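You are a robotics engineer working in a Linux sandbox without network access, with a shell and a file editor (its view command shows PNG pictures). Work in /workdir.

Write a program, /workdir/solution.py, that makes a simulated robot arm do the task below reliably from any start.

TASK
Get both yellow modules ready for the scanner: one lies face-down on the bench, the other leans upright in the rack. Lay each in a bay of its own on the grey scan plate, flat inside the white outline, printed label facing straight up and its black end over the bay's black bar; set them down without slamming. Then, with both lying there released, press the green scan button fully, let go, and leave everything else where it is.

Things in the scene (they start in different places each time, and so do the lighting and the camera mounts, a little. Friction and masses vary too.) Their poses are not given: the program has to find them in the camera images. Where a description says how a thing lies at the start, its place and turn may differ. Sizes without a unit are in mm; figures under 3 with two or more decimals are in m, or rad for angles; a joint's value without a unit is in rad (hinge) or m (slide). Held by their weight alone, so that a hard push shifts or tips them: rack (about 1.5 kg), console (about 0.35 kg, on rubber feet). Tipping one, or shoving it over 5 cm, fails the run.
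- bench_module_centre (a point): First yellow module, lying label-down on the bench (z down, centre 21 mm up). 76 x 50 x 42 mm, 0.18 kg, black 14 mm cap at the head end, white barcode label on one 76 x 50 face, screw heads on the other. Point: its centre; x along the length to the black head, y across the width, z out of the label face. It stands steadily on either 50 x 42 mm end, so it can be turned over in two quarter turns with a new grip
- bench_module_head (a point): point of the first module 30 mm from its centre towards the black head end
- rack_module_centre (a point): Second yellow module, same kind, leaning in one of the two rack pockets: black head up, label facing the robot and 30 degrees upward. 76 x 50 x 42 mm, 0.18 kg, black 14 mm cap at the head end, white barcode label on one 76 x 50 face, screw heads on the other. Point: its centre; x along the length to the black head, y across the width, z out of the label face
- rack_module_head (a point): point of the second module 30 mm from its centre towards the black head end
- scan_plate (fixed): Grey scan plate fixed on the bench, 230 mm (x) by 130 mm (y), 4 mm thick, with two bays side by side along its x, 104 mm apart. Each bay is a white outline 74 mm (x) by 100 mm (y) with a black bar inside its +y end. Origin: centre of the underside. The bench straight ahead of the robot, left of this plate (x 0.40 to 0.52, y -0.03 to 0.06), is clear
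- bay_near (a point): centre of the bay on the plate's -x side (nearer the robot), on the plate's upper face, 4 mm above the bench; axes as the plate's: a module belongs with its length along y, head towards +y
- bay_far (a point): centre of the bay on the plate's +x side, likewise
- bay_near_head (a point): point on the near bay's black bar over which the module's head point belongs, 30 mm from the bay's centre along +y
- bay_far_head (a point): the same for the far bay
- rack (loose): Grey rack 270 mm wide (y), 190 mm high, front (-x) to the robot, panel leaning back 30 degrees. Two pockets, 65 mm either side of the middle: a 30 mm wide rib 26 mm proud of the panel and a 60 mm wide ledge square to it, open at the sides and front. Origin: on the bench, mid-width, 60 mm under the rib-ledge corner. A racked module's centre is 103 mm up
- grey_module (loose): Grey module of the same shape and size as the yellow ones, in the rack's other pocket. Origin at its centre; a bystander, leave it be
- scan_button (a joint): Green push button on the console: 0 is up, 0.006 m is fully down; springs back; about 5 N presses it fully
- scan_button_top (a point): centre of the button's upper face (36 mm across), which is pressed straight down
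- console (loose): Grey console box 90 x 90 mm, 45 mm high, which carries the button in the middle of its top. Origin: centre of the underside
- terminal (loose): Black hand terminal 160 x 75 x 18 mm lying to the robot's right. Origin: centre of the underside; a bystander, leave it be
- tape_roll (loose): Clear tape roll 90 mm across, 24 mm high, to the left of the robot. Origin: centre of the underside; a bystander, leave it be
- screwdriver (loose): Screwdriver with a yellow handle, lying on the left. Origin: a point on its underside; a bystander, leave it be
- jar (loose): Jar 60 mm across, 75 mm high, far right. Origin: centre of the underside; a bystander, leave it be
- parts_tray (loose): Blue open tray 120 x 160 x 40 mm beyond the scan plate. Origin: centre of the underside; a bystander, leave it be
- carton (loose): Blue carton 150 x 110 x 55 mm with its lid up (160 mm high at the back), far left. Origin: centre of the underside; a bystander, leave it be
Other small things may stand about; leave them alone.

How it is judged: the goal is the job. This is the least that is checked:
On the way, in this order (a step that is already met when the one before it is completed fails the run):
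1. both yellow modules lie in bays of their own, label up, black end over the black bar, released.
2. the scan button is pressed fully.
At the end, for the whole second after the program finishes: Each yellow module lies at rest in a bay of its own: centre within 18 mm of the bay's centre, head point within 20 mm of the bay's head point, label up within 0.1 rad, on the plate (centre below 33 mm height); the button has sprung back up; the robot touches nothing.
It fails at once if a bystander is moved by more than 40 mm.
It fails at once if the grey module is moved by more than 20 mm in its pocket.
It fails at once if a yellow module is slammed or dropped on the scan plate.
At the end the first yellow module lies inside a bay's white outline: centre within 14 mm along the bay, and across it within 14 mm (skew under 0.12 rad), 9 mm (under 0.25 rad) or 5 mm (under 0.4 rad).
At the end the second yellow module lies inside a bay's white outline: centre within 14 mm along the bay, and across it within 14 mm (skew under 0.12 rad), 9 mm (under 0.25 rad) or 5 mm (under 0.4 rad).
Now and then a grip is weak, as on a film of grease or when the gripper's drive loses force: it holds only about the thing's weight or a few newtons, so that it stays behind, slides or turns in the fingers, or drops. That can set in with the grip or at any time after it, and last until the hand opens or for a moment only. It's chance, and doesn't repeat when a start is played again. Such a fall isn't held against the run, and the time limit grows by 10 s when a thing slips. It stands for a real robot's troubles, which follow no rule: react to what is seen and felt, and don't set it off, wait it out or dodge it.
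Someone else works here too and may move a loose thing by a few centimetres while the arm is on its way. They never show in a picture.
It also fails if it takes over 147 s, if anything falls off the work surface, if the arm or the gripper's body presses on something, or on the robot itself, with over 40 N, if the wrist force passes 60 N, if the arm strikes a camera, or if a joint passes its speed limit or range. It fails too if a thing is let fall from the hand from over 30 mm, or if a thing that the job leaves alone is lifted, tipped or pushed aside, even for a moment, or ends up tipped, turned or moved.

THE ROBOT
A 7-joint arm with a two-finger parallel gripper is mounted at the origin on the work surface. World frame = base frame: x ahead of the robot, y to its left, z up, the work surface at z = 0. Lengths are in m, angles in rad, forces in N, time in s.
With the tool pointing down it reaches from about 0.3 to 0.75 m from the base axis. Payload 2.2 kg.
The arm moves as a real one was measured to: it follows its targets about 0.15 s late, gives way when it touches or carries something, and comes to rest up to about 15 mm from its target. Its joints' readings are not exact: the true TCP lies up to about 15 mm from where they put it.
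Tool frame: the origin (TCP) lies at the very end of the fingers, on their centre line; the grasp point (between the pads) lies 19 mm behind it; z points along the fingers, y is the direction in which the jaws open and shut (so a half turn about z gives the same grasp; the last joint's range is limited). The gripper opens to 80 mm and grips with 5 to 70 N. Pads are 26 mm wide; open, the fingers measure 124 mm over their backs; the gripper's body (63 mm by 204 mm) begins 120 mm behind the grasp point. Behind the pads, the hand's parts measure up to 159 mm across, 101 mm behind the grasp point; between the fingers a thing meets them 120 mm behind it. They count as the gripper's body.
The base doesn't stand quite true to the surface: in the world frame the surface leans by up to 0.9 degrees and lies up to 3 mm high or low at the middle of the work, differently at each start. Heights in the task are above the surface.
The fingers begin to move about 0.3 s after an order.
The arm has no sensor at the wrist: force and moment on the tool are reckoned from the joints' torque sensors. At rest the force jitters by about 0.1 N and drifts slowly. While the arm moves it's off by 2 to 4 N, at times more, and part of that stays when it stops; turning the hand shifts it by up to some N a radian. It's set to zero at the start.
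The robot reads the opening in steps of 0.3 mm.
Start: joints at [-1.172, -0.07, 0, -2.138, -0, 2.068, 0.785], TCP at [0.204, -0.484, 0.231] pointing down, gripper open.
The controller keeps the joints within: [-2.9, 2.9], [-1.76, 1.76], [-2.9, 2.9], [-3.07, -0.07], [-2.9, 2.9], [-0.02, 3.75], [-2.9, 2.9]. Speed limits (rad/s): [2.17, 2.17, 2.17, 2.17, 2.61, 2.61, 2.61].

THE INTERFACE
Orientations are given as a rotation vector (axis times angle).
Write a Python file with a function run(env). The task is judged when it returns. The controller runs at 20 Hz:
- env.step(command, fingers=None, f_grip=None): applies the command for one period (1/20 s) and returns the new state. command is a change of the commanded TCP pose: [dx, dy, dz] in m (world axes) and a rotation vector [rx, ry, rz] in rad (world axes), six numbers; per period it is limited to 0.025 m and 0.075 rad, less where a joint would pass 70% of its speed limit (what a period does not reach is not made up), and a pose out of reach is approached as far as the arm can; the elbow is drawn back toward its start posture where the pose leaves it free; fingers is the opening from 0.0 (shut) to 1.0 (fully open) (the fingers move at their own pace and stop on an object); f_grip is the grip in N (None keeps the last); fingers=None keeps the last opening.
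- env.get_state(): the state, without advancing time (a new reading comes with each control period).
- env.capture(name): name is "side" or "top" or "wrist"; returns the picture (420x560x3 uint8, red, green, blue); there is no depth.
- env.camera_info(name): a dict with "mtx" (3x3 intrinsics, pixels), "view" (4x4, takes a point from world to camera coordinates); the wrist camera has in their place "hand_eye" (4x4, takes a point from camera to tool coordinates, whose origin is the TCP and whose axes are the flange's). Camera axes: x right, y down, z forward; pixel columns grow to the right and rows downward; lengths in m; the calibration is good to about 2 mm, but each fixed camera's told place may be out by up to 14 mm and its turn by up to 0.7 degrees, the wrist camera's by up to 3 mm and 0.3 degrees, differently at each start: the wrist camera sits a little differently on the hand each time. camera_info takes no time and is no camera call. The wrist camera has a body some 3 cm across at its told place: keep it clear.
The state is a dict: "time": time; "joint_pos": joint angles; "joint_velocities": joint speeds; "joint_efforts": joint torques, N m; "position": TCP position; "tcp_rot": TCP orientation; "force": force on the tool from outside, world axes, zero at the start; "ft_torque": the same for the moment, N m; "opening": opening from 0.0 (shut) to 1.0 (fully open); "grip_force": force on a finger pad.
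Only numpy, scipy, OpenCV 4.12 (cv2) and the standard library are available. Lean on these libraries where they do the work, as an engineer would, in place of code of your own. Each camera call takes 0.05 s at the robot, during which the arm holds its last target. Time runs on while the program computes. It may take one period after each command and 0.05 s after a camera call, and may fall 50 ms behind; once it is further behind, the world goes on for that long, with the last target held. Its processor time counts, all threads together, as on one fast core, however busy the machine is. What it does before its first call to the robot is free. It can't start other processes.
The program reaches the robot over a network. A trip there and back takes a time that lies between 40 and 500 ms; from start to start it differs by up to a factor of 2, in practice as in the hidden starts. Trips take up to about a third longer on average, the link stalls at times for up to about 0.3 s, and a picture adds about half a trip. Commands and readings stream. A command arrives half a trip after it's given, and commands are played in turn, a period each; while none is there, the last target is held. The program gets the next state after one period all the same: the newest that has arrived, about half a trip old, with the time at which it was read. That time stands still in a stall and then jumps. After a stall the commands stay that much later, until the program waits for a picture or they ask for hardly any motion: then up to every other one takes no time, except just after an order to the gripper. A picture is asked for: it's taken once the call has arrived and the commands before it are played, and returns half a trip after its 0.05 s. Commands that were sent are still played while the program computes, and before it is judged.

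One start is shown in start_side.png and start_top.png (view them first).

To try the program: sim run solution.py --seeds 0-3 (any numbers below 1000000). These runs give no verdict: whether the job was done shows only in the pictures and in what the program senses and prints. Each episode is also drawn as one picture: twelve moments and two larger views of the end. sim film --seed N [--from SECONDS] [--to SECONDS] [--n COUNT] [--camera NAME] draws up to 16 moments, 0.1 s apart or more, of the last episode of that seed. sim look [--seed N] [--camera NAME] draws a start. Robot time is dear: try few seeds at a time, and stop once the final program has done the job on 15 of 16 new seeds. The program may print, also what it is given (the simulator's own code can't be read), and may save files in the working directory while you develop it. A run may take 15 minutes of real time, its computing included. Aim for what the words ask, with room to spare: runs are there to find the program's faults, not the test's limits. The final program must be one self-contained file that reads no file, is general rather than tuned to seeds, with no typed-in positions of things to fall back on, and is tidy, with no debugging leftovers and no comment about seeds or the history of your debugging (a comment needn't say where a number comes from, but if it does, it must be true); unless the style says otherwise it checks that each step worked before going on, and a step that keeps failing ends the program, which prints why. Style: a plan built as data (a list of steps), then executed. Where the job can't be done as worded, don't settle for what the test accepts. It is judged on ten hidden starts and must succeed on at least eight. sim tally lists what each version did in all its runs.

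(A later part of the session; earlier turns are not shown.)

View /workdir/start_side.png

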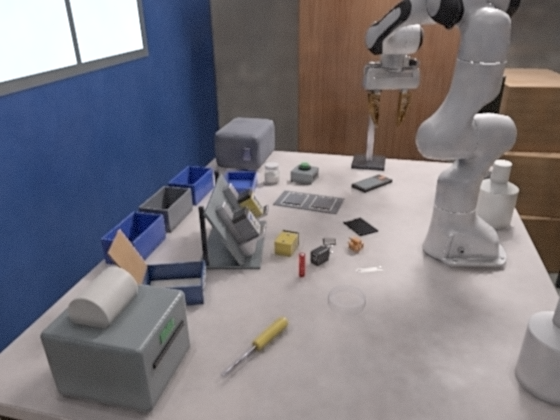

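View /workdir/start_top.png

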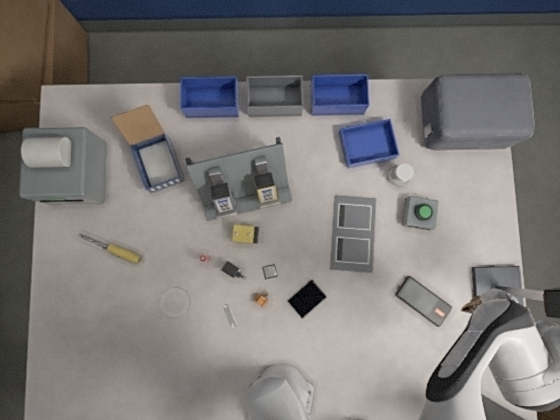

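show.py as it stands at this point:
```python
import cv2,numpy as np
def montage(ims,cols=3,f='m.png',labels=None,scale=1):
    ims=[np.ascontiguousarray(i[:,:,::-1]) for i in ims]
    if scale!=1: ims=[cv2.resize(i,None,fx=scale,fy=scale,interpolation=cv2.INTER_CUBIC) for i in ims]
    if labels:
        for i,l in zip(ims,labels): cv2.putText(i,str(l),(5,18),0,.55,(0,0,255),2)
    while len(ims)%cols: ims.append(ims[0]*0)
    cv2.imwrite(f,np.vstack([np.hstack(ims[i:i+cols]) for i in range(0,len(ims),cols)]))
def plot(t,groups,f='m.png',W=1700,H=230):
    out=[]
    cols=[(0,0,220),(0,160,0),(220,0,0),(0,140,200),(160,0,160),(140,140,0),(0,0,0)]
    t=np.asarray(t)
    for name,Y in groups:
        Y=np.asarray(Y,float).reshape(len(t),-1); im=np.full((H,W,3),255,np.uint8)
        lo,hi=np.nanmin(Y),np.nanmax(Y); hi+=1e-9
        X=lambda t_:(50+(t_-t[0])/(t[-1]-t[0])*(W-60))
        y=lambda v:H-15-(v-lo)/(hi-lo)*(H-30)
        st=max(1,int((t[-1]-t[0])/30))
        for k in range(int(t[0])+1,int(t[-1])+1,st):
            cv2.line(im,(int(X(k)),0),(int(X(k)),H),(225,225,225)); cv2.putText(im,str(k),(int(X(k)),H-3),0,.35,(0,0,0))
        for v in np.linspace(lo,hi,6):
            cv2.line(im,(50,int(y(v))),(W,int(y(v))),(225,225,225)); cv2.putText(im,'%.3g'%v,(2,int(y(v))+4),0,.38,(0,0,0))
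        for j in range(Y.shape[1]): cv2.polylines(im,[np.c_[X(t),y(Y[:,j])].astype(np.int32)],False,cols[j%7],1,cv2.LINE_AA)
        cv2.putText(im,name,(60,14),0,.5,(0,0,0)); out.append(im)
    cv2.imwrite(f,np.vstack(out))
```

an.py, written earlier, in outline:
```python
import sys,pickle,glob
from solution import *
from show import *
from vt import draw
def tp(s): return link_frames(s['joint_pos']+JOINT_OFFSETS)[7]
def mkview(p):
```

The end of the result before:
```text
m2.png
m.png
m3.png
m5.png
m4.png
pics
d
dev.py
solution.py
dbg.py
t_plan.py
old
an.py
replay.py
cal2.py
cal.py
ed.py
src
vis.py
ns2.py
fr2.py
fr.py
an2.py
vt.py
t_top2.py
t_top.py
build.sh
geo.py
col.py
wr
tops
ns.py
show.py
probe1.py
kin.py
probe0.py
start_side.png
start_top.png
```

```bash
cd /workdir && ls -lt pics | head -30; ls /tmp/bash_jobs.*/ | wc -l; sim --help; sim tally --help
```

```text
total 22616
-rw-r--r-- 1 agent agent 1798629 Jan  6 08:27 film_13_28.png
-rw-r--r-- 1 agent agent 1611383 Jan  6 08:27 film_13_21.png
-rw-r--r-- 1 agent agent 1726768 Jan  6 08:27 film_13_5.png
-rw-r--r-- 1 agent agent 1744776 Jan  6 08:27 film_13_3.png
-rw-r--r-- 1 agent agent 1756632 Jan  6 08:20 film_9_6.png
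-rw-r--r-- 1 agent agent 1760783 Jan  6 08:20 film_9_5.png
-rw-r--r-- 1 agent agent 1749055 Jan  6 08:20 film_9_4.png
-rw-r--r-- 1 agent agent 1791091 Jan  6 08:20 film_9_3.png
-rw-r--r-- 1 agent agent 1732851 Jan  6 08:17 film_5_3.png
-rw-r--r-- 1 agent agent 1744413 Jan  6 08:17 film_5_2.png
-rw-r--r-- 1 agent agent 1535203 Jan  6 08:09 film_3_1.png
-rw-r--r-- 1 agent agent 1758220 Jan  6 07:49 film_2_0.png
-rw-r--r-- 1 agent agent  287194 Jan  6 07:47 look_8.png
-rw-r--r-- 1 agent agent  309180 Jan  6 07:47 look_7.png
-rw-r--r-- 1 agent agent  305299 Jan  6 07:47 look_6.png
-rw-r--r-- 1 agent agent  300538 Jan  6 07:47 look_5.png
-rw-r--r-- 1 agent agent  304092 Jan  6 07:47 look_4.png
-rw-r--r-- 1 agent agent  298828 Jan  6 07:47 look_3.png
-rw-r--r-- 1 agent agent  300636 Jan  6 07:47 look_2.png
-rw-r--r-- 1 agent agent  300039 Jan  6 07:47 look_1.png
1
usage: sim [-h] {run,look,film,tally} ...

positional arguments:
  {run,look,film,tally}

options:
  -h, --help            show this help message and exit
usage: sim tally [-h] [program]

positional arguments:
  program

options:
  -h, --help  show this help message and exit
```

```bash
cd /workdir && cat > cmp.py <<'E'
import pickle,sys
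from show import *
out=[];lab=[]
for fn in sys.argv[1:]:
    log,pics,marks=pickle.load(open(fn,'rb'))
    tops=[p for p in pics if p[0]=='top']
    out+= [tops[0][1],tops[-1][1]];lab+=[fn[-13:],'%.0f'%tops[-1][2]['time']]
montage(out,4,'m.png',lab)
E
python3 cmp.py old/r_2236*.pkl
```

View /workdir/m.png

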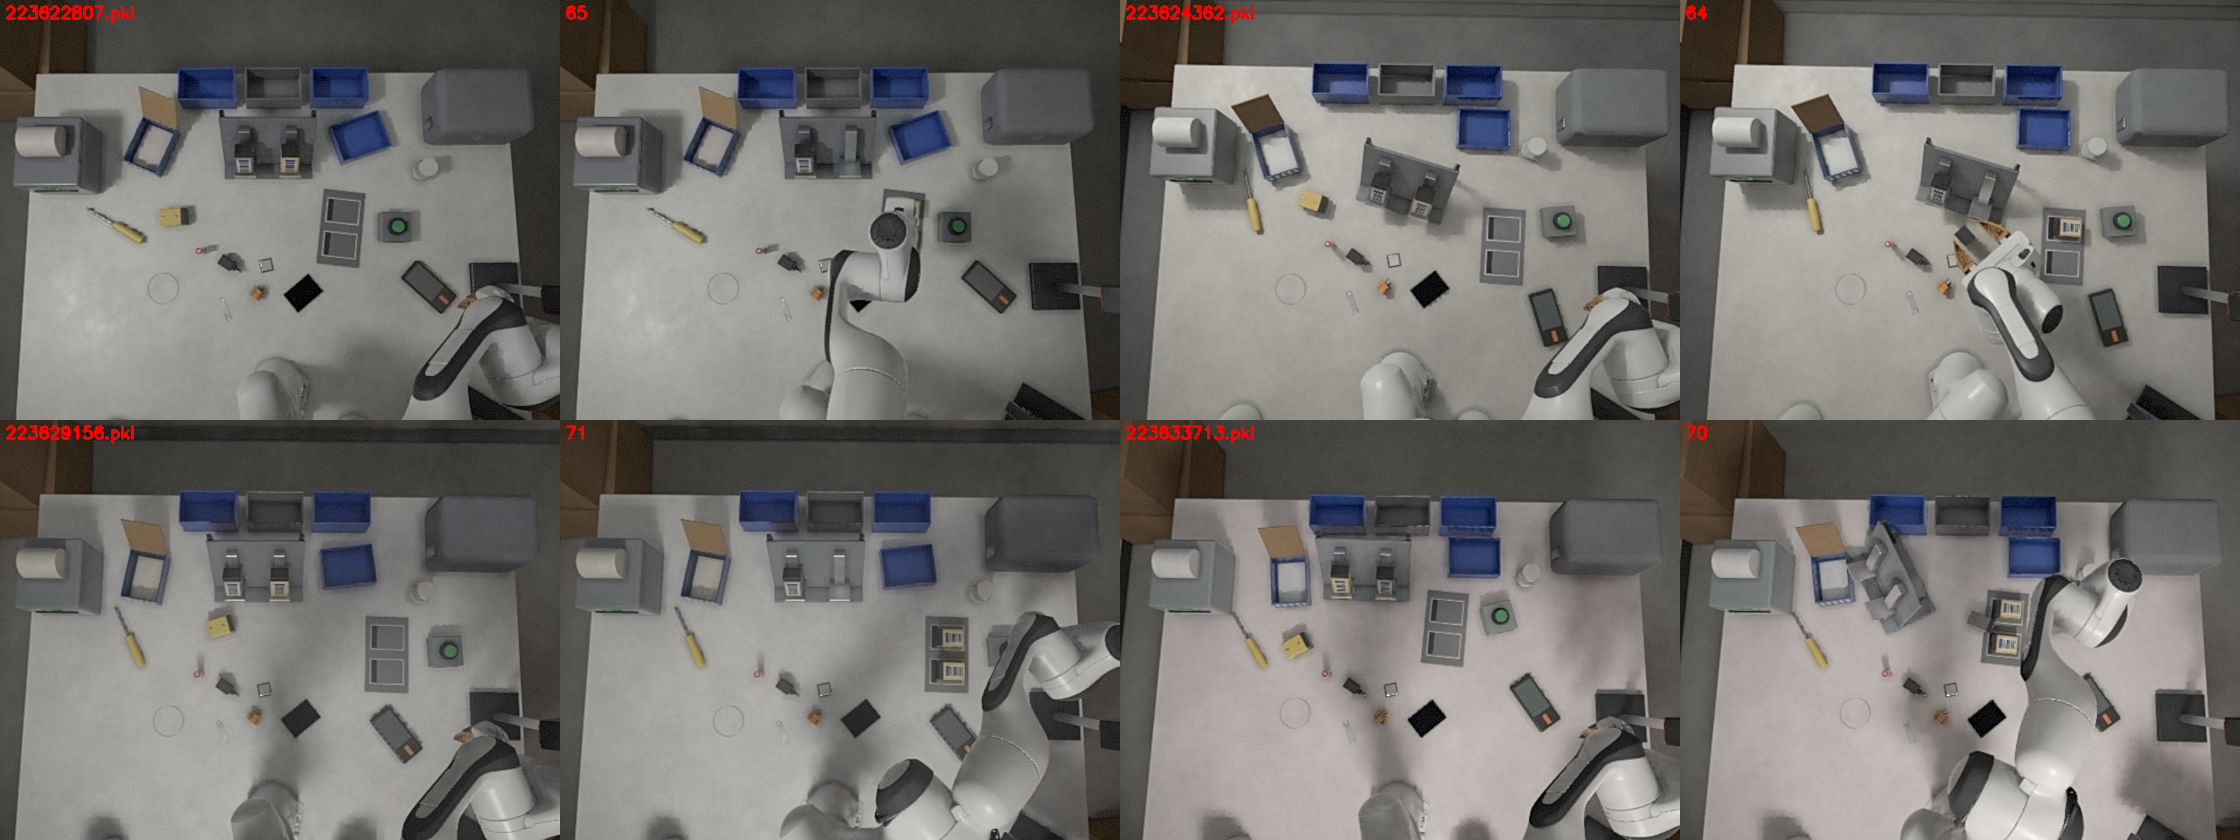

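```bash
cd /workdir && python3 an.py old/r_223633713.pkl 0 80 | cut -c1-200
```

View /workdir/m.png

View /workdir/m2.png

```text
0.3 top tool [ 210.1 -475.9  225.5    1.6   -0.4  -65.3] op 79.8 F 0
      btn (array([ 551.3, -293.5,   65. ]), array([ 538.2, -272.5,  152.2]))
      mod 24  0.16s ['[465.9 315.7  18.4] [179.9  -0.5 119.4]'] 
3.2 wrist tool [ 491.3 -123.1  168.4    2.6    0.6   -3.4] op 79.8 F 0
      plate [ 542.6 -148.6   13.4] [-0.4 -0.3 -5.9]
5.2 wrist tool [455.7  49.6 282.6   2.2 -18.3   1.9] op 79.8 F 0
      mod 7  0.12s ['[674.8 167.2 111.4] [-59.7  -1.1  -1.9]'] 
      mod 24  0.05s ['[487.8 311.3  22.2] [-179.6   -0.8  120.2]'] exp [486.4 302.1  27.7] [179.9  -0.5 119.4]
7.7 wrist tool [671.9 167.3 179.1  -0.7 -32.7   0.3] op 79.8 F 0
      mod 151  0.07s ['[668.1 178.5 111.9] [-59.1  -0.   -1.5]'] exp [674.8 167.2 111.4] [-59.7  -1.1  -1.9]
9.7 wrist tool [668.2 178.3 111.4  -1.6 -33.3  -0.6] op 79.8 F 0
      mod 151  0.08s ['[665.6 179.4 111.4] [-59.2   0.8  -1.2]'] exp [668.1 178.5 111.9] [-59.1  -0.   -1.5]
13.3 wrist tool [668.3 182.2 180.1  -0.7 -33.1  -0.7] op 47.8 F 40
Traceback (most recent call last):
  File "/workdir/an.py", line 24, in <module>
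    print('      mod',len(a[0]),'held' if held else '','%.2fs'%dt,[fmt(m) for m in r], ("exp "+fmt(e)) if (e:=k.get("expected",a[4] if len(a)>4 else None)) is not None else "")
                                                                                               ~~~^^^
  File "/workdir/an.py", line 11, in fmt
    def fmt(m): return '%s %s'%(m[:3,3]*1e3,Rotation.from_matrix(m[:3,:3]).as_euler('yxz',degrees=True))
                                ~^^^^^^
IndexError: too many indices for array: array is 1-dimensional, but 2 were indexed
```

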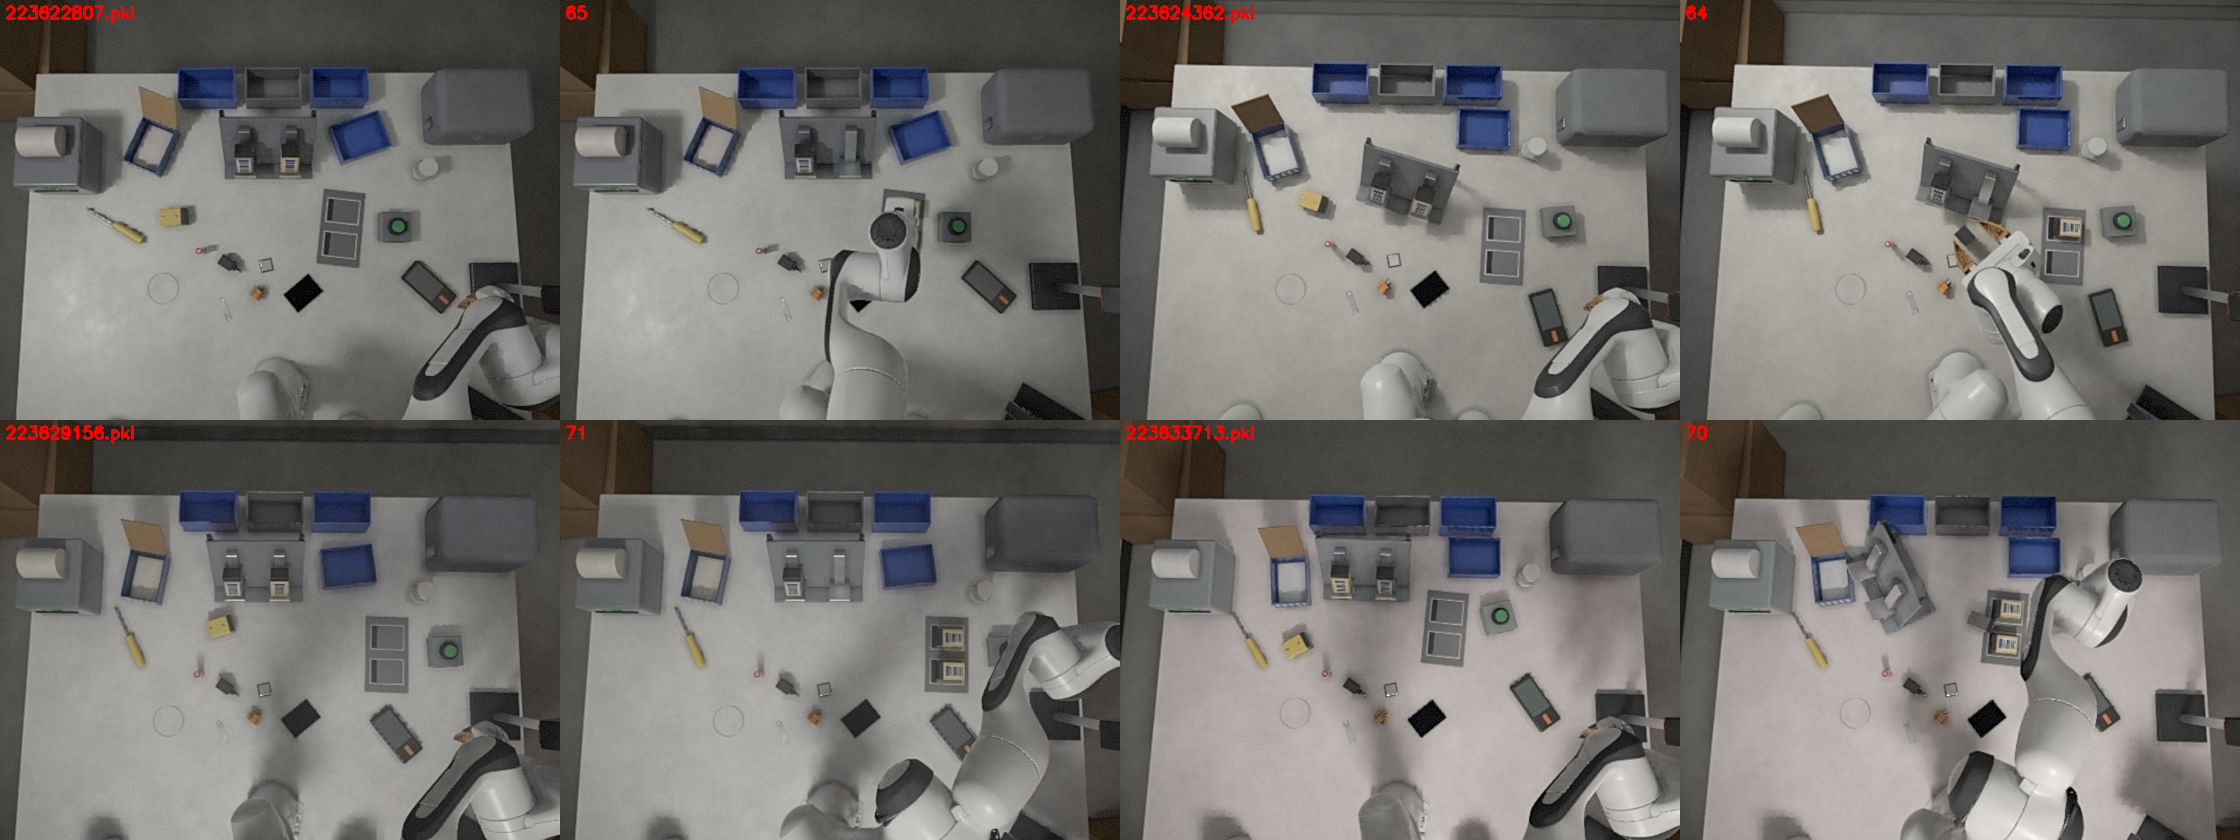

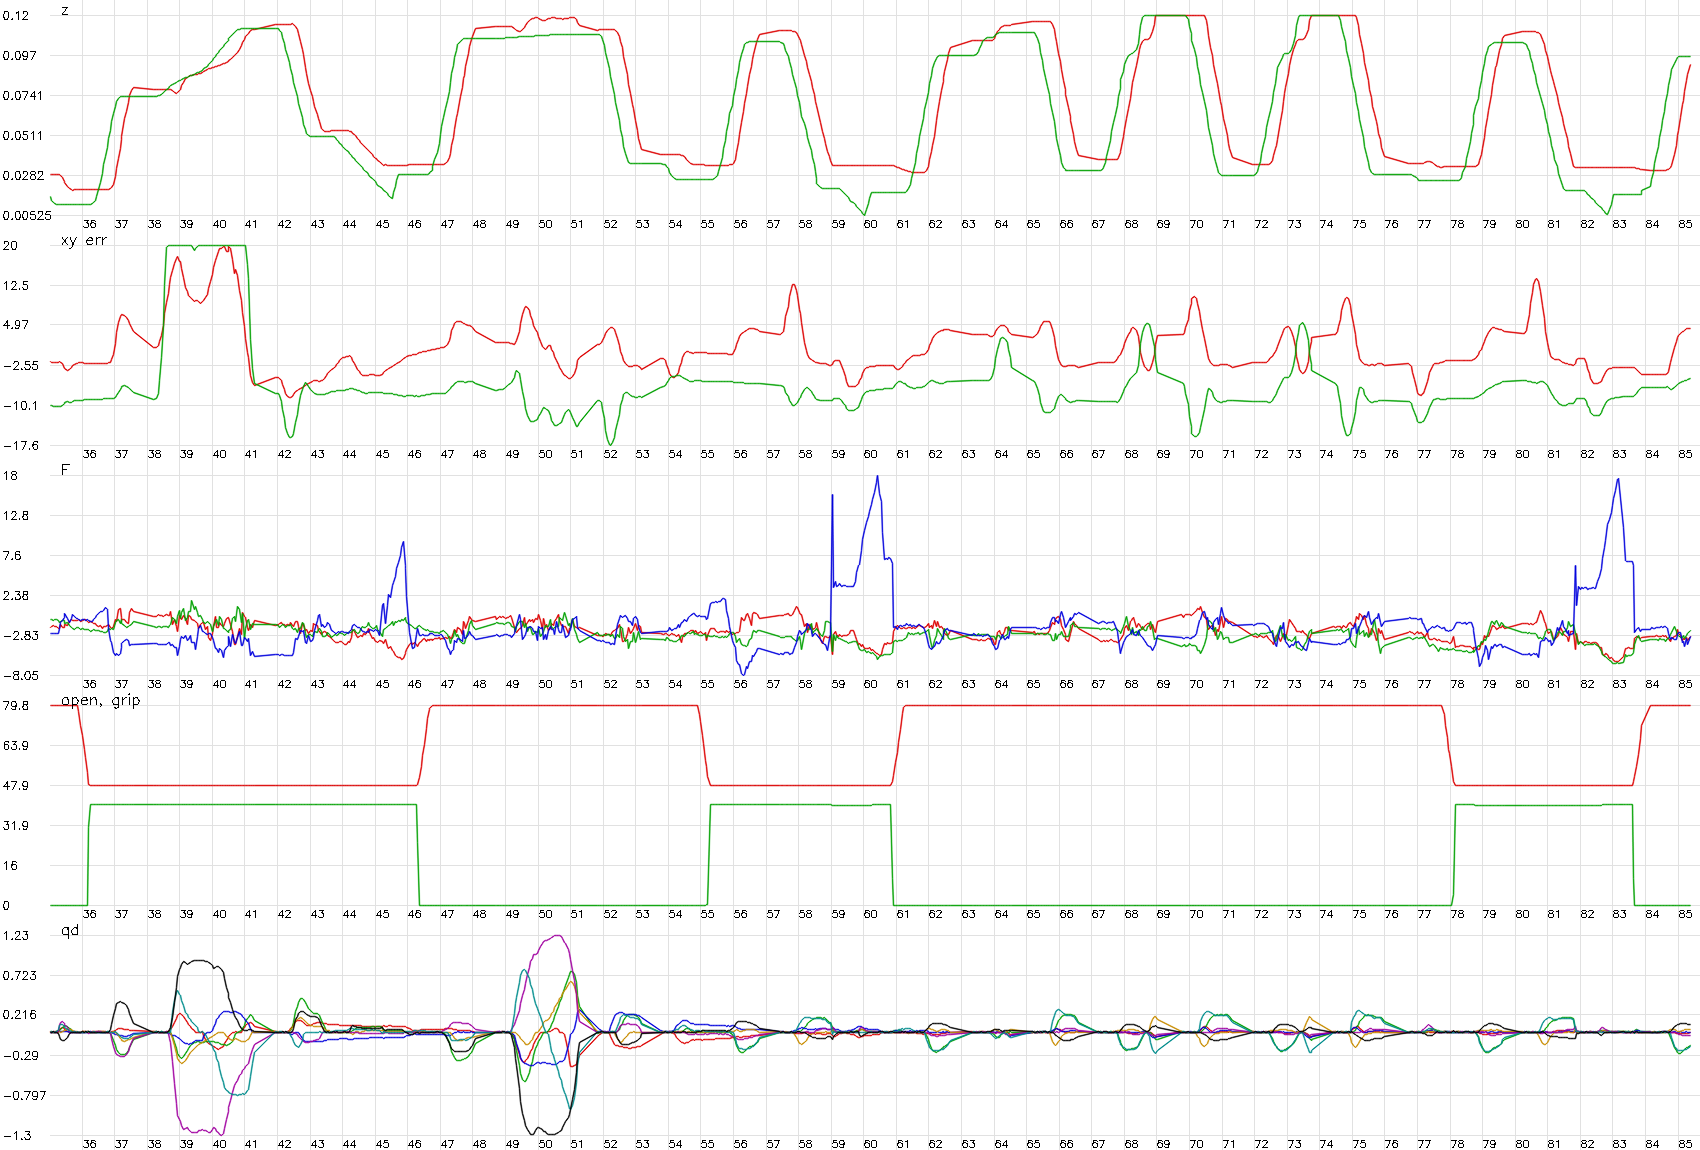

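```bash
cd /workdir && sed -i 's/if (e:=k.get("expected",a\[4\] if len(a)>4 else None)) is not None else/if np.ndim(e:=k.get("expected",a[4] if len(a)>4 else None))==2 else/' an.py && python3 an.py old/r_223633713.pkl 0 80 | cut -c1-200; sim film --seed 4 --from 20 --to 40 --n 16;  sim film --seed 6 --from 20 --to 40 --n 16
```

View /workdir/m.png

View /workdir/m2.png

```text
0.3 top tool [ 210.1 -475.9  225.5    1.6   -0.4  -65.3] op 79.8 F 0
      btn (array([ 551.3, -293.5,   65. ]), array([ 538.2, -272.5,  152.2]))
      mod 24  0.16s ['[465.9 315.7  18.4] [179.9  -0.5 119.4]'] 
3.2 wrist tool [ 491.3 -123.1  168.4    2.6    0.6   -3.4] op 79.8 F 0
      plate [ 542.6 -148.6   13.4] [-0.4 -0.3 -5.9]
5.2 wrist tool [455.7  49.6 282.6   2.2 -18.3   1.9] op 79.8 F 0
      mod 7  0.12s ['[674.8 167.2 111.4] [-59.7  -1.1  -1.9]'] 
      mod 24  0.05s ['[487.8 311.3  22.2] [-179.6   -0.8  120.2]'] exp [486.4 302.1  27.7] [179.9  -0.5 119.4]
7.7 wrist tool [671.9 167.3 179.1  -0.7 -32.7   0.3] op 79.8 F 0
      mod 151  0.07s ['[668.1 178.5 111.9] [-59.1  -0.   -1.5]'] exp [674.8 167.2 111.4] [-59.7  -1.1  -1.9]
9.7 wrist tool [668.2 178.3 111.4  -1.6 -33.3  -0.6] op 79.8 F 0
      mod 151  0.08s ['[665.6 179.4 111.4] [-59.2   0.8  -1.2]'] exp [668.1 178.5 111.9] [-59.1  -0.   -1.5]
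13.3 wrist tool [668.3 182.2 180.1  -0.7 -33.1  -0.7] op 47.8 F 40
      mod 36  0.15s ['[-3.1  0.9 -5.6] [155.4   0.2 179.7]'] 
16.5 wrist tool [ 588.2 -144.8   78.1  -23.3    3.5   84.3] op 47.5 F 40
      mod 36  0.11s ['[-3.   0.6 -4.1] [ 154.6    0.  -180. ]'] 
      plate [ 546.1 -141.4   11.9] [-1.3 -0.7 -5.6]
22.2 wrist tool [ 597.4 -143.1   85.4  -26.6    2.    85.5] op 71.9 F 0
      mod 151  0.07s ['[ 599.8 -148.5   34.2] [ 1.8 -1.5 83.8]'] exp [ 597.9 -147.    32.8] [ 1.2 -1.5 84.3]
      plate [ 546.4 -140.5   11.9] [-1.6 -0.7 -5.5]
24.8 wrist tool [479.5 305.9  71.3 -38.9 -22.  120.8] op 79.8 F 0
      mod 151  0.07s ['[482.9 319.9  27.8] [179.5  -2.  121.1]'] exp [487.8 311.3  22.2] [-179.6   -0.8  120.2]
26.5 wrist tool [476.9 315.4  27.7 -38.3 -23.3 121.9] op 79.8 F 0
      mod 151  0.07s ['[481.1 319.   27.8] [179.   -1.8 120.7]'] exp [482.9 319.9  27.8] [179.5  -2.  121.1]
29.9 wrist tool [475.4 316.7  77.  -37.7 -22.3 121.4] op 47.8 F 40
      mod 36  0.05s ['[ 0.3  0.6 -1. ] [-43.5  -0.1 179.7]'] 
33.1 wrist tool [415.3  26.8 122.6  43.6 -13.1  75. ] op 47.8 F 40
      mod 36  0.05s ['[ 0.8  0.3 -2.5] [ -43.3   -0.1 -179.9]'] 
40.6 wrist tool [421.1  30.  110.6  45.2 -11.5  76.9] op 79.8 F 0
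      mod 151  0.07s ['[423.7  25.4  36.9] [90.9  0.5 74.4]'] exp [420.1  25.3  36.1] [90.4 -0.1 75.4]
43.7 wrist tool [413.9  26.9 105.  -44.3  12.4  76.2] op 79.8 F 0
      mod 151  0.14s ['[432.   25.   42.5] [90.9 -1.9 75.4]'] exp [423.7  25.4  36.9] [90.9  0.5 74.4]
45.5 wrist tool [422.3  24.3  44.8 -44.7  11.6  76. ] op 79.8 F 0
      mod 151  0.15s ['[429.6  26.3  42.6] [90.3 -2.1 75.5]'] exp [432.   25.   42.5] [90.9 -1.9 75.4]
49.2 wrist tool [425.5  24.6 113.4 -44.6  10.6  76.1] op 47.8 F 40
      mod 36  0.12s ['[ 1.1  0.6 -5.1] [-134.3    0.3 -180. ]'] 
52.4 wrist tool [499.5 -95.9  81.2  44.6  -7.9  85. ] op 47.8 F 40
      mod 36  0.10s ['[ 1.4  0.7 -6.7] [-134.7    0.5  179.9]'] 
      plate [ 533.6 -144.4   11.9] [-1.6 -0.7 -5.9]
58.5 wrist tool [ 486.9 -125.    88.5   46.5   -5.5   87.1] op 71.9 F 0
      mod 151  0.08s ['[ 480.7 -139.2   28.3] [ 0.8  0.1 84.2]'] exp [ 480.6 -138.4   29.7] [ 0.2 -2.2 84.6]
      plate [ 533.1 -146.7    8.8] [-1.4 -0.7 -5.8]
61.8 wrist tool [ 502.4 -133.8  172.2    0.1    2.6   -4.6] op 79.8 F 0
      plate [ 543.2 -149.5   13.2] [-1.3 -0.9 -6.2]
      mod 151  0.16s ['[ 597.1 -156.6   36.9] [ 0.9 -1.2 83.2]'] exp [ 594.5 -154.7   35.4] [ 0.9 -1.3 83.9]
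      mod 151  0.15s ['[ 488.7 -141.1   30.5] [ 1.1 -0.3 84. ]'] exp [ 491.1 -143.5   33. ] [ 0.9 -1.3 83.9]
63.8 wrist tool [ 544.  -286.4  126.9    0.3    3.2  -26.7] op 0.3 F 0
      btn (array([ 570.5, -308.3,   74.4]), array([ 570.6, -308.3,   74.6]))
69.6 top tool [ 573.4 -298.3  130.5    1.5    0.3  -26.7] op 0.3 F 0
picture: /workdir/pics/part_0_4.png
picture: /workdir/pics/part_1_6.png
```

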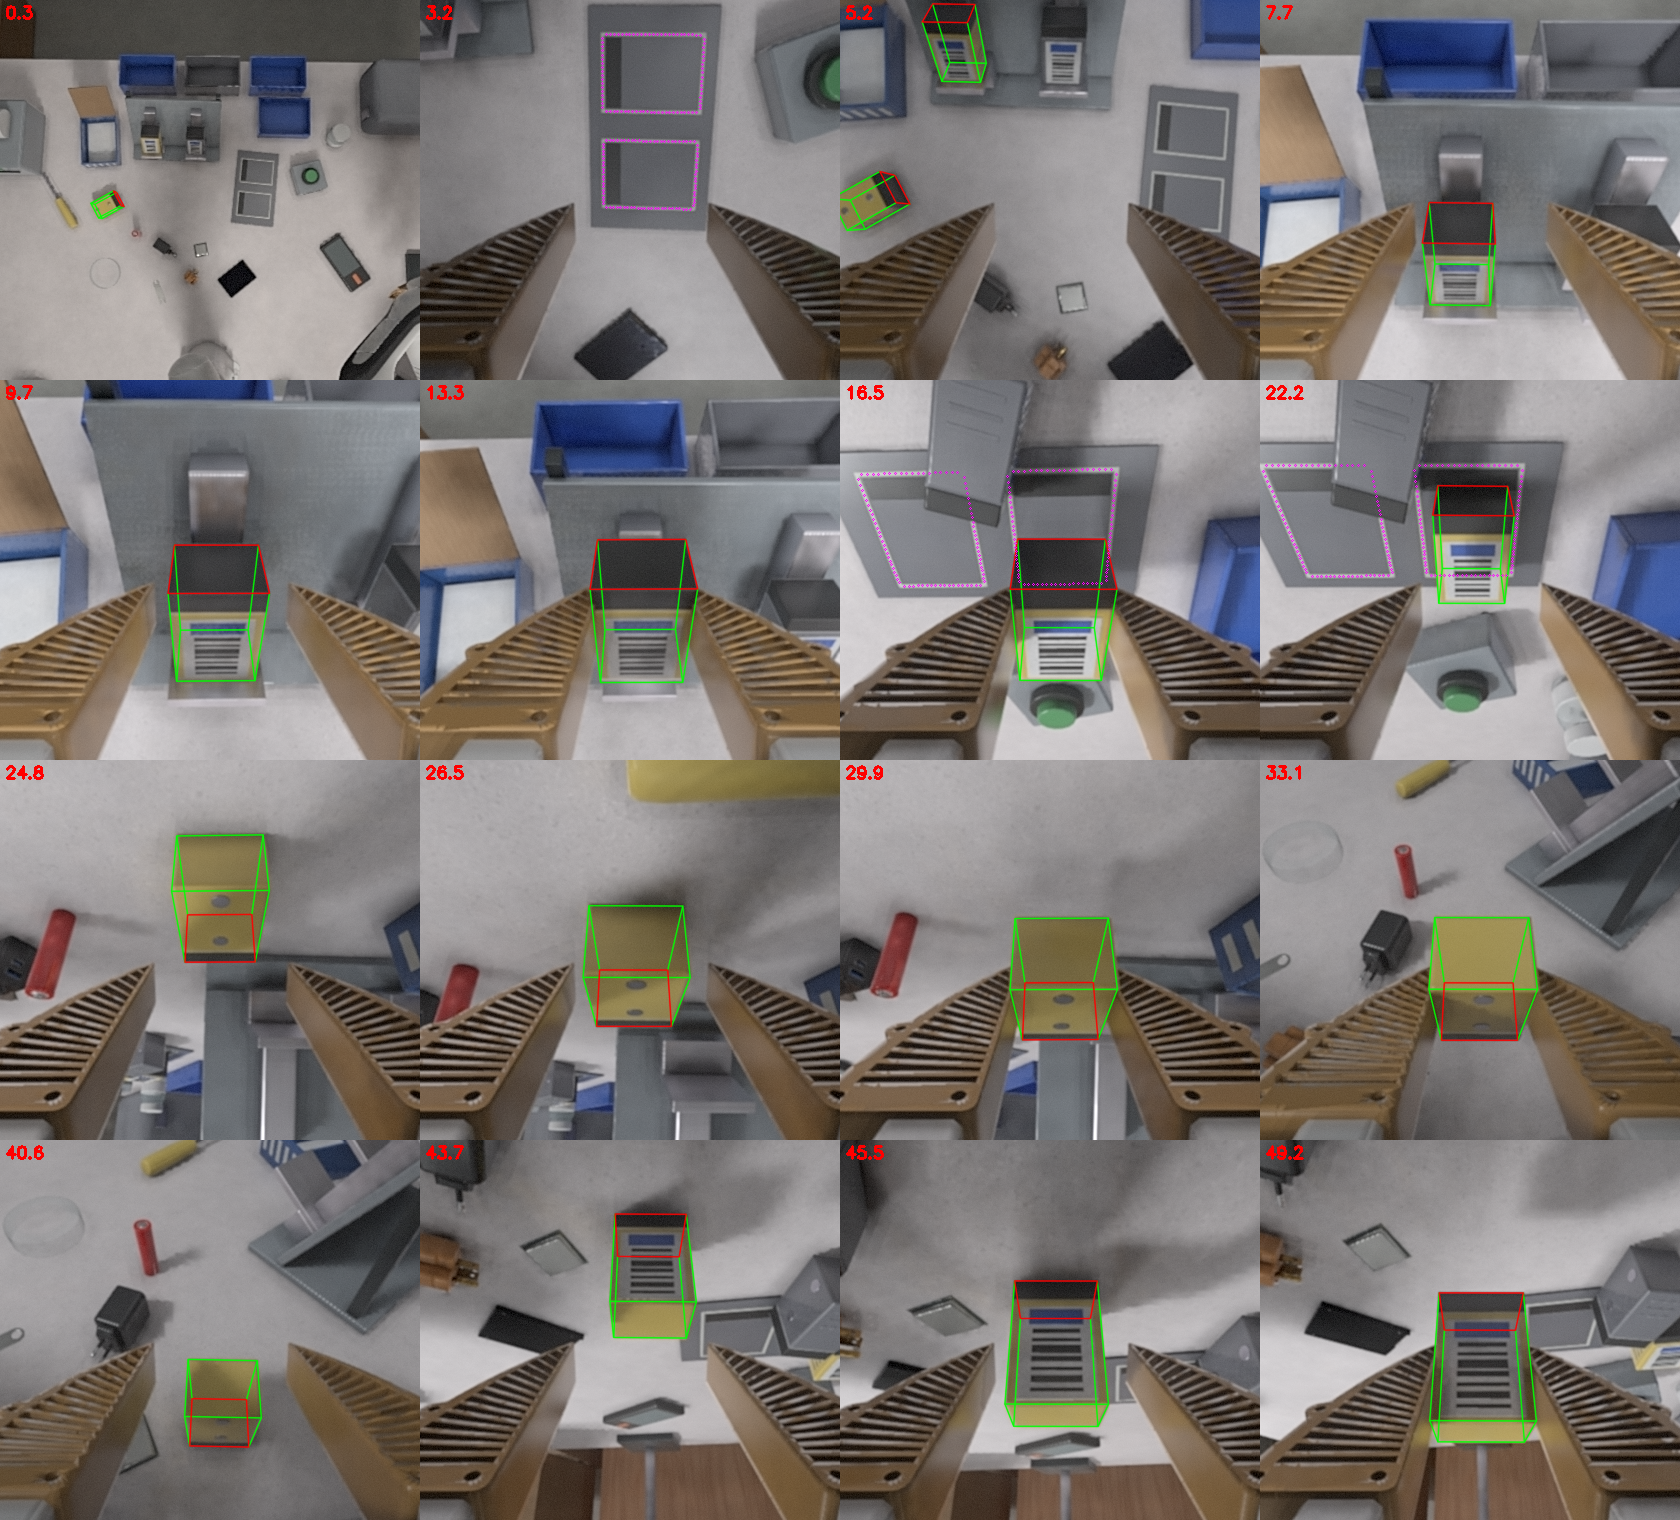

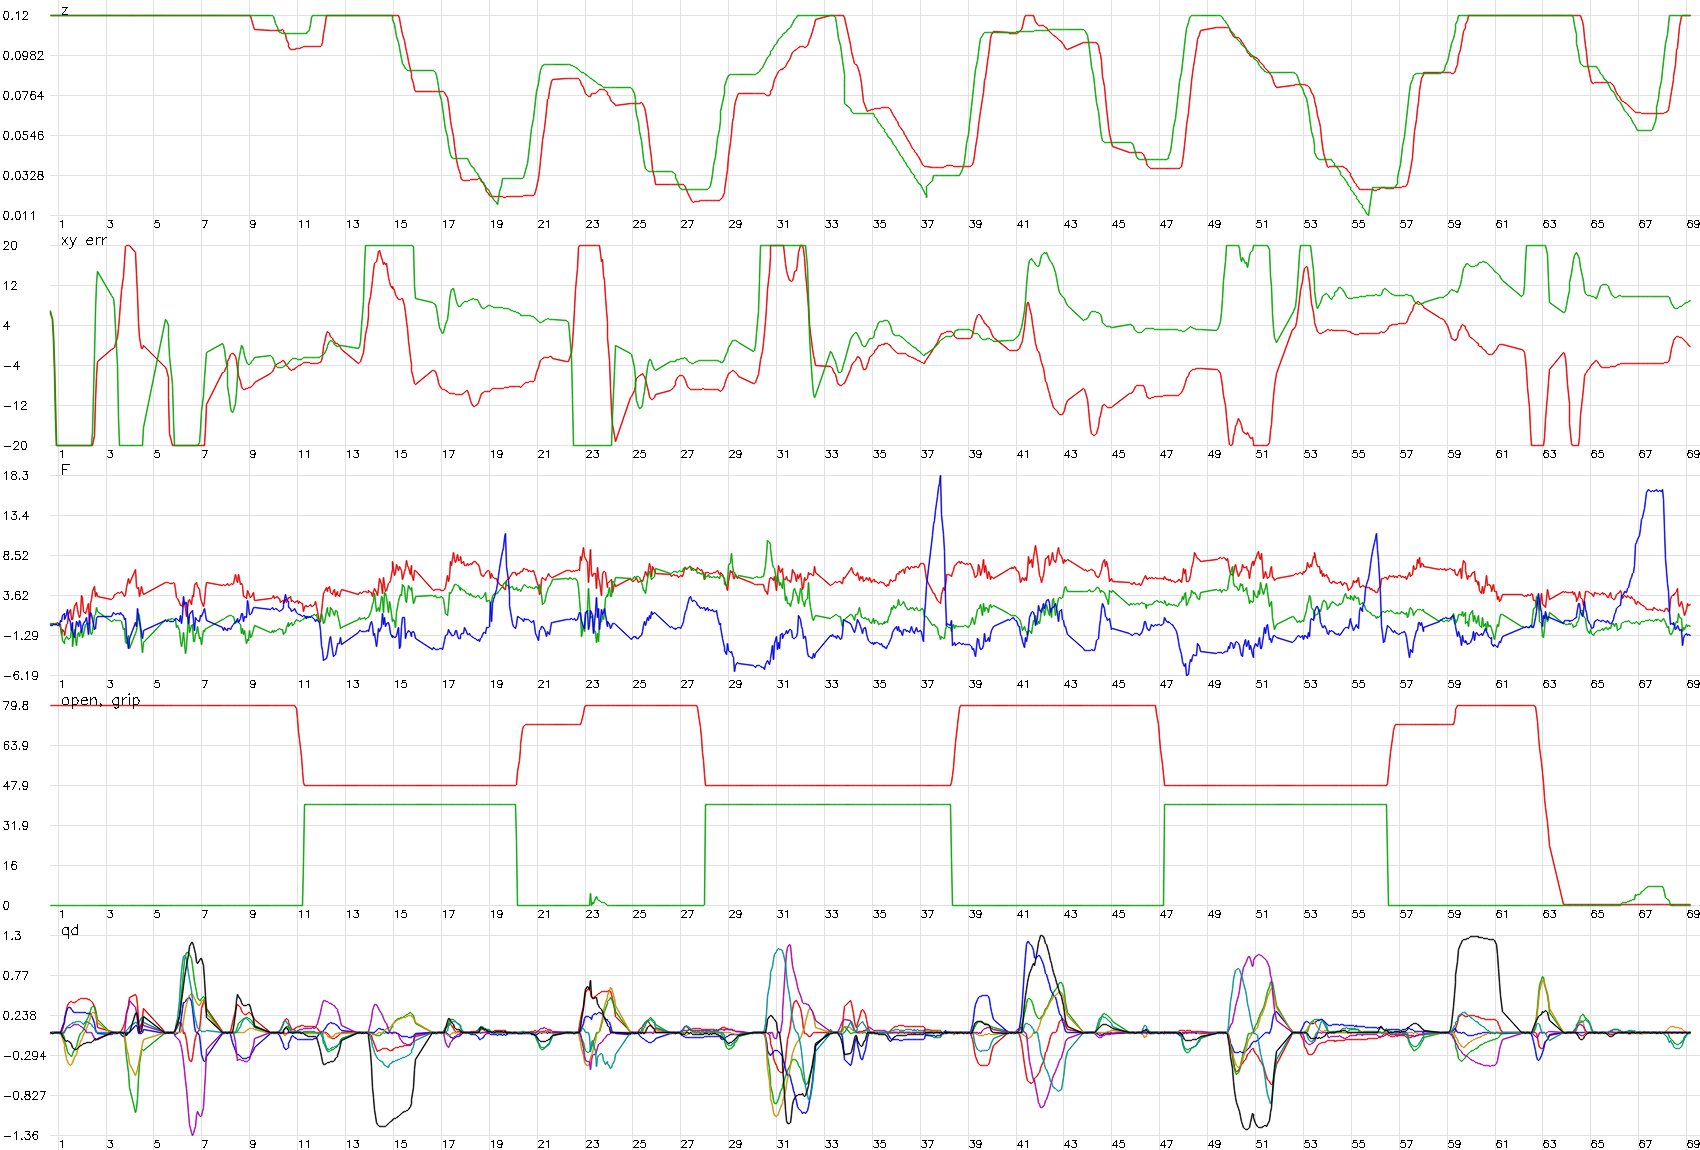

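```bash
cd /workdir && cat > rk.py <<'E'
from an import *
for fn in sys.argv[1:]:
  log,pics,marks=pickle.load(open(fn,'rb'));print(fn)
  for p in pics:
    v=mkview(p)
    for name,cam,a,k,r,dt in p[4]:
        v.frame=cam
        if name=='find_rack':
            n=find_rack(v,*a)
            print(' %.1f'%p[2]['time'],fmt(a[0]),'| was',r and fmt(r[0]),'| now',n and fmt(n[0]))
E
python3 rk.py old/r_*.pkl d/r_*.pkl; ls wr tops | head -70
```

```text
old/r_222949816.pkl
 5.7 [629.9 136.  112.6] [-59.4  -0.8   0.2] | was [630.2  72.8   9.6] [0.  0.  0.3] | now [630.2  72.8   9.6] [0.  0.  0.3]
 7.7 [624.5 143.1 111.2] [-58.8  -0.1   0.7] | was None | now None
 9.6 [621.  144.4 108.6] [-58.5   1.    1.3] | was [622.6  82.    5.6] [0.  0.  1.4] | now [622.6  82.    5.6] [0.  0.  1.4]
old/r_223384687.pkl
 5.8 [515.8 -59.2 108.8] [-59.5   0.7 -18.6] | was [534.3   1.8   5.8] [  0.    0.  -16.8] | now [534.3   1.8   5.8] [  0.    0.  -16.8]
old/r_223423762.pkl
 6.1 [601.8  57.3 112.5] [-58.8   0.3  -3.1] | was [605.  120.5   9.5] [ 0.   0.  -2.9] | now [605.  120.5   9.5] [ 0.   0.  -2.9]
 7.9 [599.7  66.4 110.2] [-58.6   0.6  -2.8] | was [603.  136.1   7.2] [ 0.   0.  -2.6] | now [603.  136.1   7.2] [ 0.   0.  -2.6]
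 10.1 [595.7  66.5 108.3] [-59.1   1.5  -2.1] | was [598.  131.    5.3] [ 0.  0. -2.] | now [598.  131.    5.3] [ 0.  0. -2.]
old/r_223622807.pkl
 4.9 [656.5 -56.5 111. ] [-59.6   0.8  -2.9] | was [658.8   9.5   8. ] [ 0.  0. -2.] | now [658.8   9.5   8. ] [ 0.  0. -2.]
 7.1 [655.2 -48.7 112. ] [-58.8   0.8  -1.5] | was None | now None
 9.1 [654.9 -47.4 112.5] [-59.5   1.   -1.5] | was [656.6  19.    9.5] [ 0.   0.  -1.4] | now [656.6  19.    9.5] [ 0.   0.  -1.4]
old/r_223624362.pkl
 5.3 [515.7 -61.  106.9] [-59.6   0.9 -18.9] | was [534.8   0.6   3.9] [  0.    0.  -17.2] | now [534.8   0.6   3.9] [  0.    0.  -17.2]
 8.9 [517.5 -55.5 110.3] [-60.    0.5 -17. ] | was [537.2  10.4   7.3] [  0.    0.  -16.7] | now [537.2  10.4   7.3] [  0.    0.  -16.7]
 10.8 [516.8 -53.2 109.1] [-60.    0.7 -16.7] | was [535.    9.2   6.1] [  0.    0.  -16.3] | now [535.    9.2   6.1] [  0.    0.  -16.3]
old/r_223629156.pkl
 5.5 [661.6 -28.5 111. ] [-59.8  -1.1  -1.9] | was [661.8  39.3   8. ] [ 0.   0.  -0.2] | now [661.8  39.3   8. ] [ 0.   0.  -0.2]
 7.8 [656.2 -17.6 115. ] [-59.2  -0.1  -0.3] | was None | now None
 9.6 [655.4 -15.1 116. ] [-59.2   0.6   0. ] | was [655.4  52.2  13. ] [ 0.  0. -0.] | now [655.4  52.2  13. ] [ 0.  0. -0.]
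old/r_223633713.pkl
 5.2 [674.8 167.2 111.4] [-59.7  -1.1  -1.9] | was [672.3 235.9   8.4] [0.  0.  2.1] | now [672.3 235.9   8.4] [0.  0.  2.1]
 7.7 [668.1 178.5 111.9] [-59.1  -0.   -1.5] | was None | now None
 9.7 [665.6 179.4 111.4] [-59.2   0.8  -1.2] | was [676.2 250.1   8.4] [ 0.   0.  -8.6] | now [676.2 250.1   8.4] [ 0.   0.  -8.6]
d/r_223976654.pkl
 5.0 [654.6 -42.5  99.9] [-59.3   0.3  -1.6] | was [655.2  23.8  -3.1] [ 0.   0.  -0.5] | now [655.2  23.8  -3.1] [ 0.   0.  -0.5]
 7.2 [651.5 -41.7 103.7] [-58.3   0.6  -0.3] | was None | now None
 9.1 [651.7 -42.1 104.3] [-58.5   0.9  -0.1] | was [651.8  24.2   1.3] [ 0.   0.  -0.1] | now [651.8  24.2   1.3] [ 0.   0.  -0.1]
d/r_223984234.pkl
 5.1 [535.8 -61.  102.3] [-59.7  -1.4 -11. ] | was [547.1   5.6  -0.7] [ 0.   0.  -9.6] | now [547.1   5.6  -0.7] [ 0.   0.  -9.6]
 8.8 [534.3 -60.1 107.9] [-58.2  -1.1 -10.4] | was None | now None
 10.9 [534.3 -57.9 108. ] [-57.8  -0.8 -10.6] | was [545.8   7.5   5. ] [ 0.   0.  -9.9] | now [545.8   7.5   5. ] [ 0.   0.  -9.9]
d/r_223999800.pkl
 5.3 [513.4 -50.6 100.4] [-59.6  -0.1 -16.7] | was [530.5  11.7  -2.6] [  0.    0.  -15.4] | now [530.5  11.7  -2.6] [  0.    0.  -15.4]
 9.0 [513.2 -50.1 104.6] [-59.2   0.1 -15.7] | was [531.6  16.7   1.6] [  0.    0.  -15.4] | now [531.6  16.7   1.6] [  0.    0.  -15.4]
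 10.9 [513.8 -50.1 102.9] [-59.1   0.4 -15.4] | was [530.6  12.3  -0.1] [  0.    0.  -15.1] | now [530.6  12.3  -0.1] [  0.    0.  -15.1]
d/r_224070454.pkl
 5.7 [522.8  30.4 105.2] [-59.8   0.    7.4] | was [530.9 -37.5   2.2] [0.  0.  6.8] | now [530.9 -37.5   2.2] [0.  0.  6.8]
 10.7 [523.2  28.8 107.4] [-59.6  -0.3   6.8] | was None | now None
 13.1 [523.2  28.1 107.7] [-60.   -0.1   7. ] | was [530.7 -38.5   4.7] [0.  0.  6.4] | now [530.7 -38.5   4.7] [0.  0.  6.4]
tops:
0.png
1.png
10.png
11.png
12.png
13.png
14.png
15.png
16.png
17.png
18.png
19.png
2.png
20.png
21.png
22.png
23.png
24.png
25.png
26.png
27.png
28.png
29.png
3.png
30.png
31.png
32.png
33.png
34.png
35.png
36.png
37.png
38.png
39.png
4.png
40.png
41.png
42.png
43.png
44.png
45.png
46.png
47.png
5.png
6.png
7.png
8.png
9.png

wr:
0.png
1.png
10.png
11.png
12.png
13.png
14.png
15.png
16.png
17.png
18.png
19.png
2.png
20.png
21.png
22.png
23.png
3.png
4.png
```

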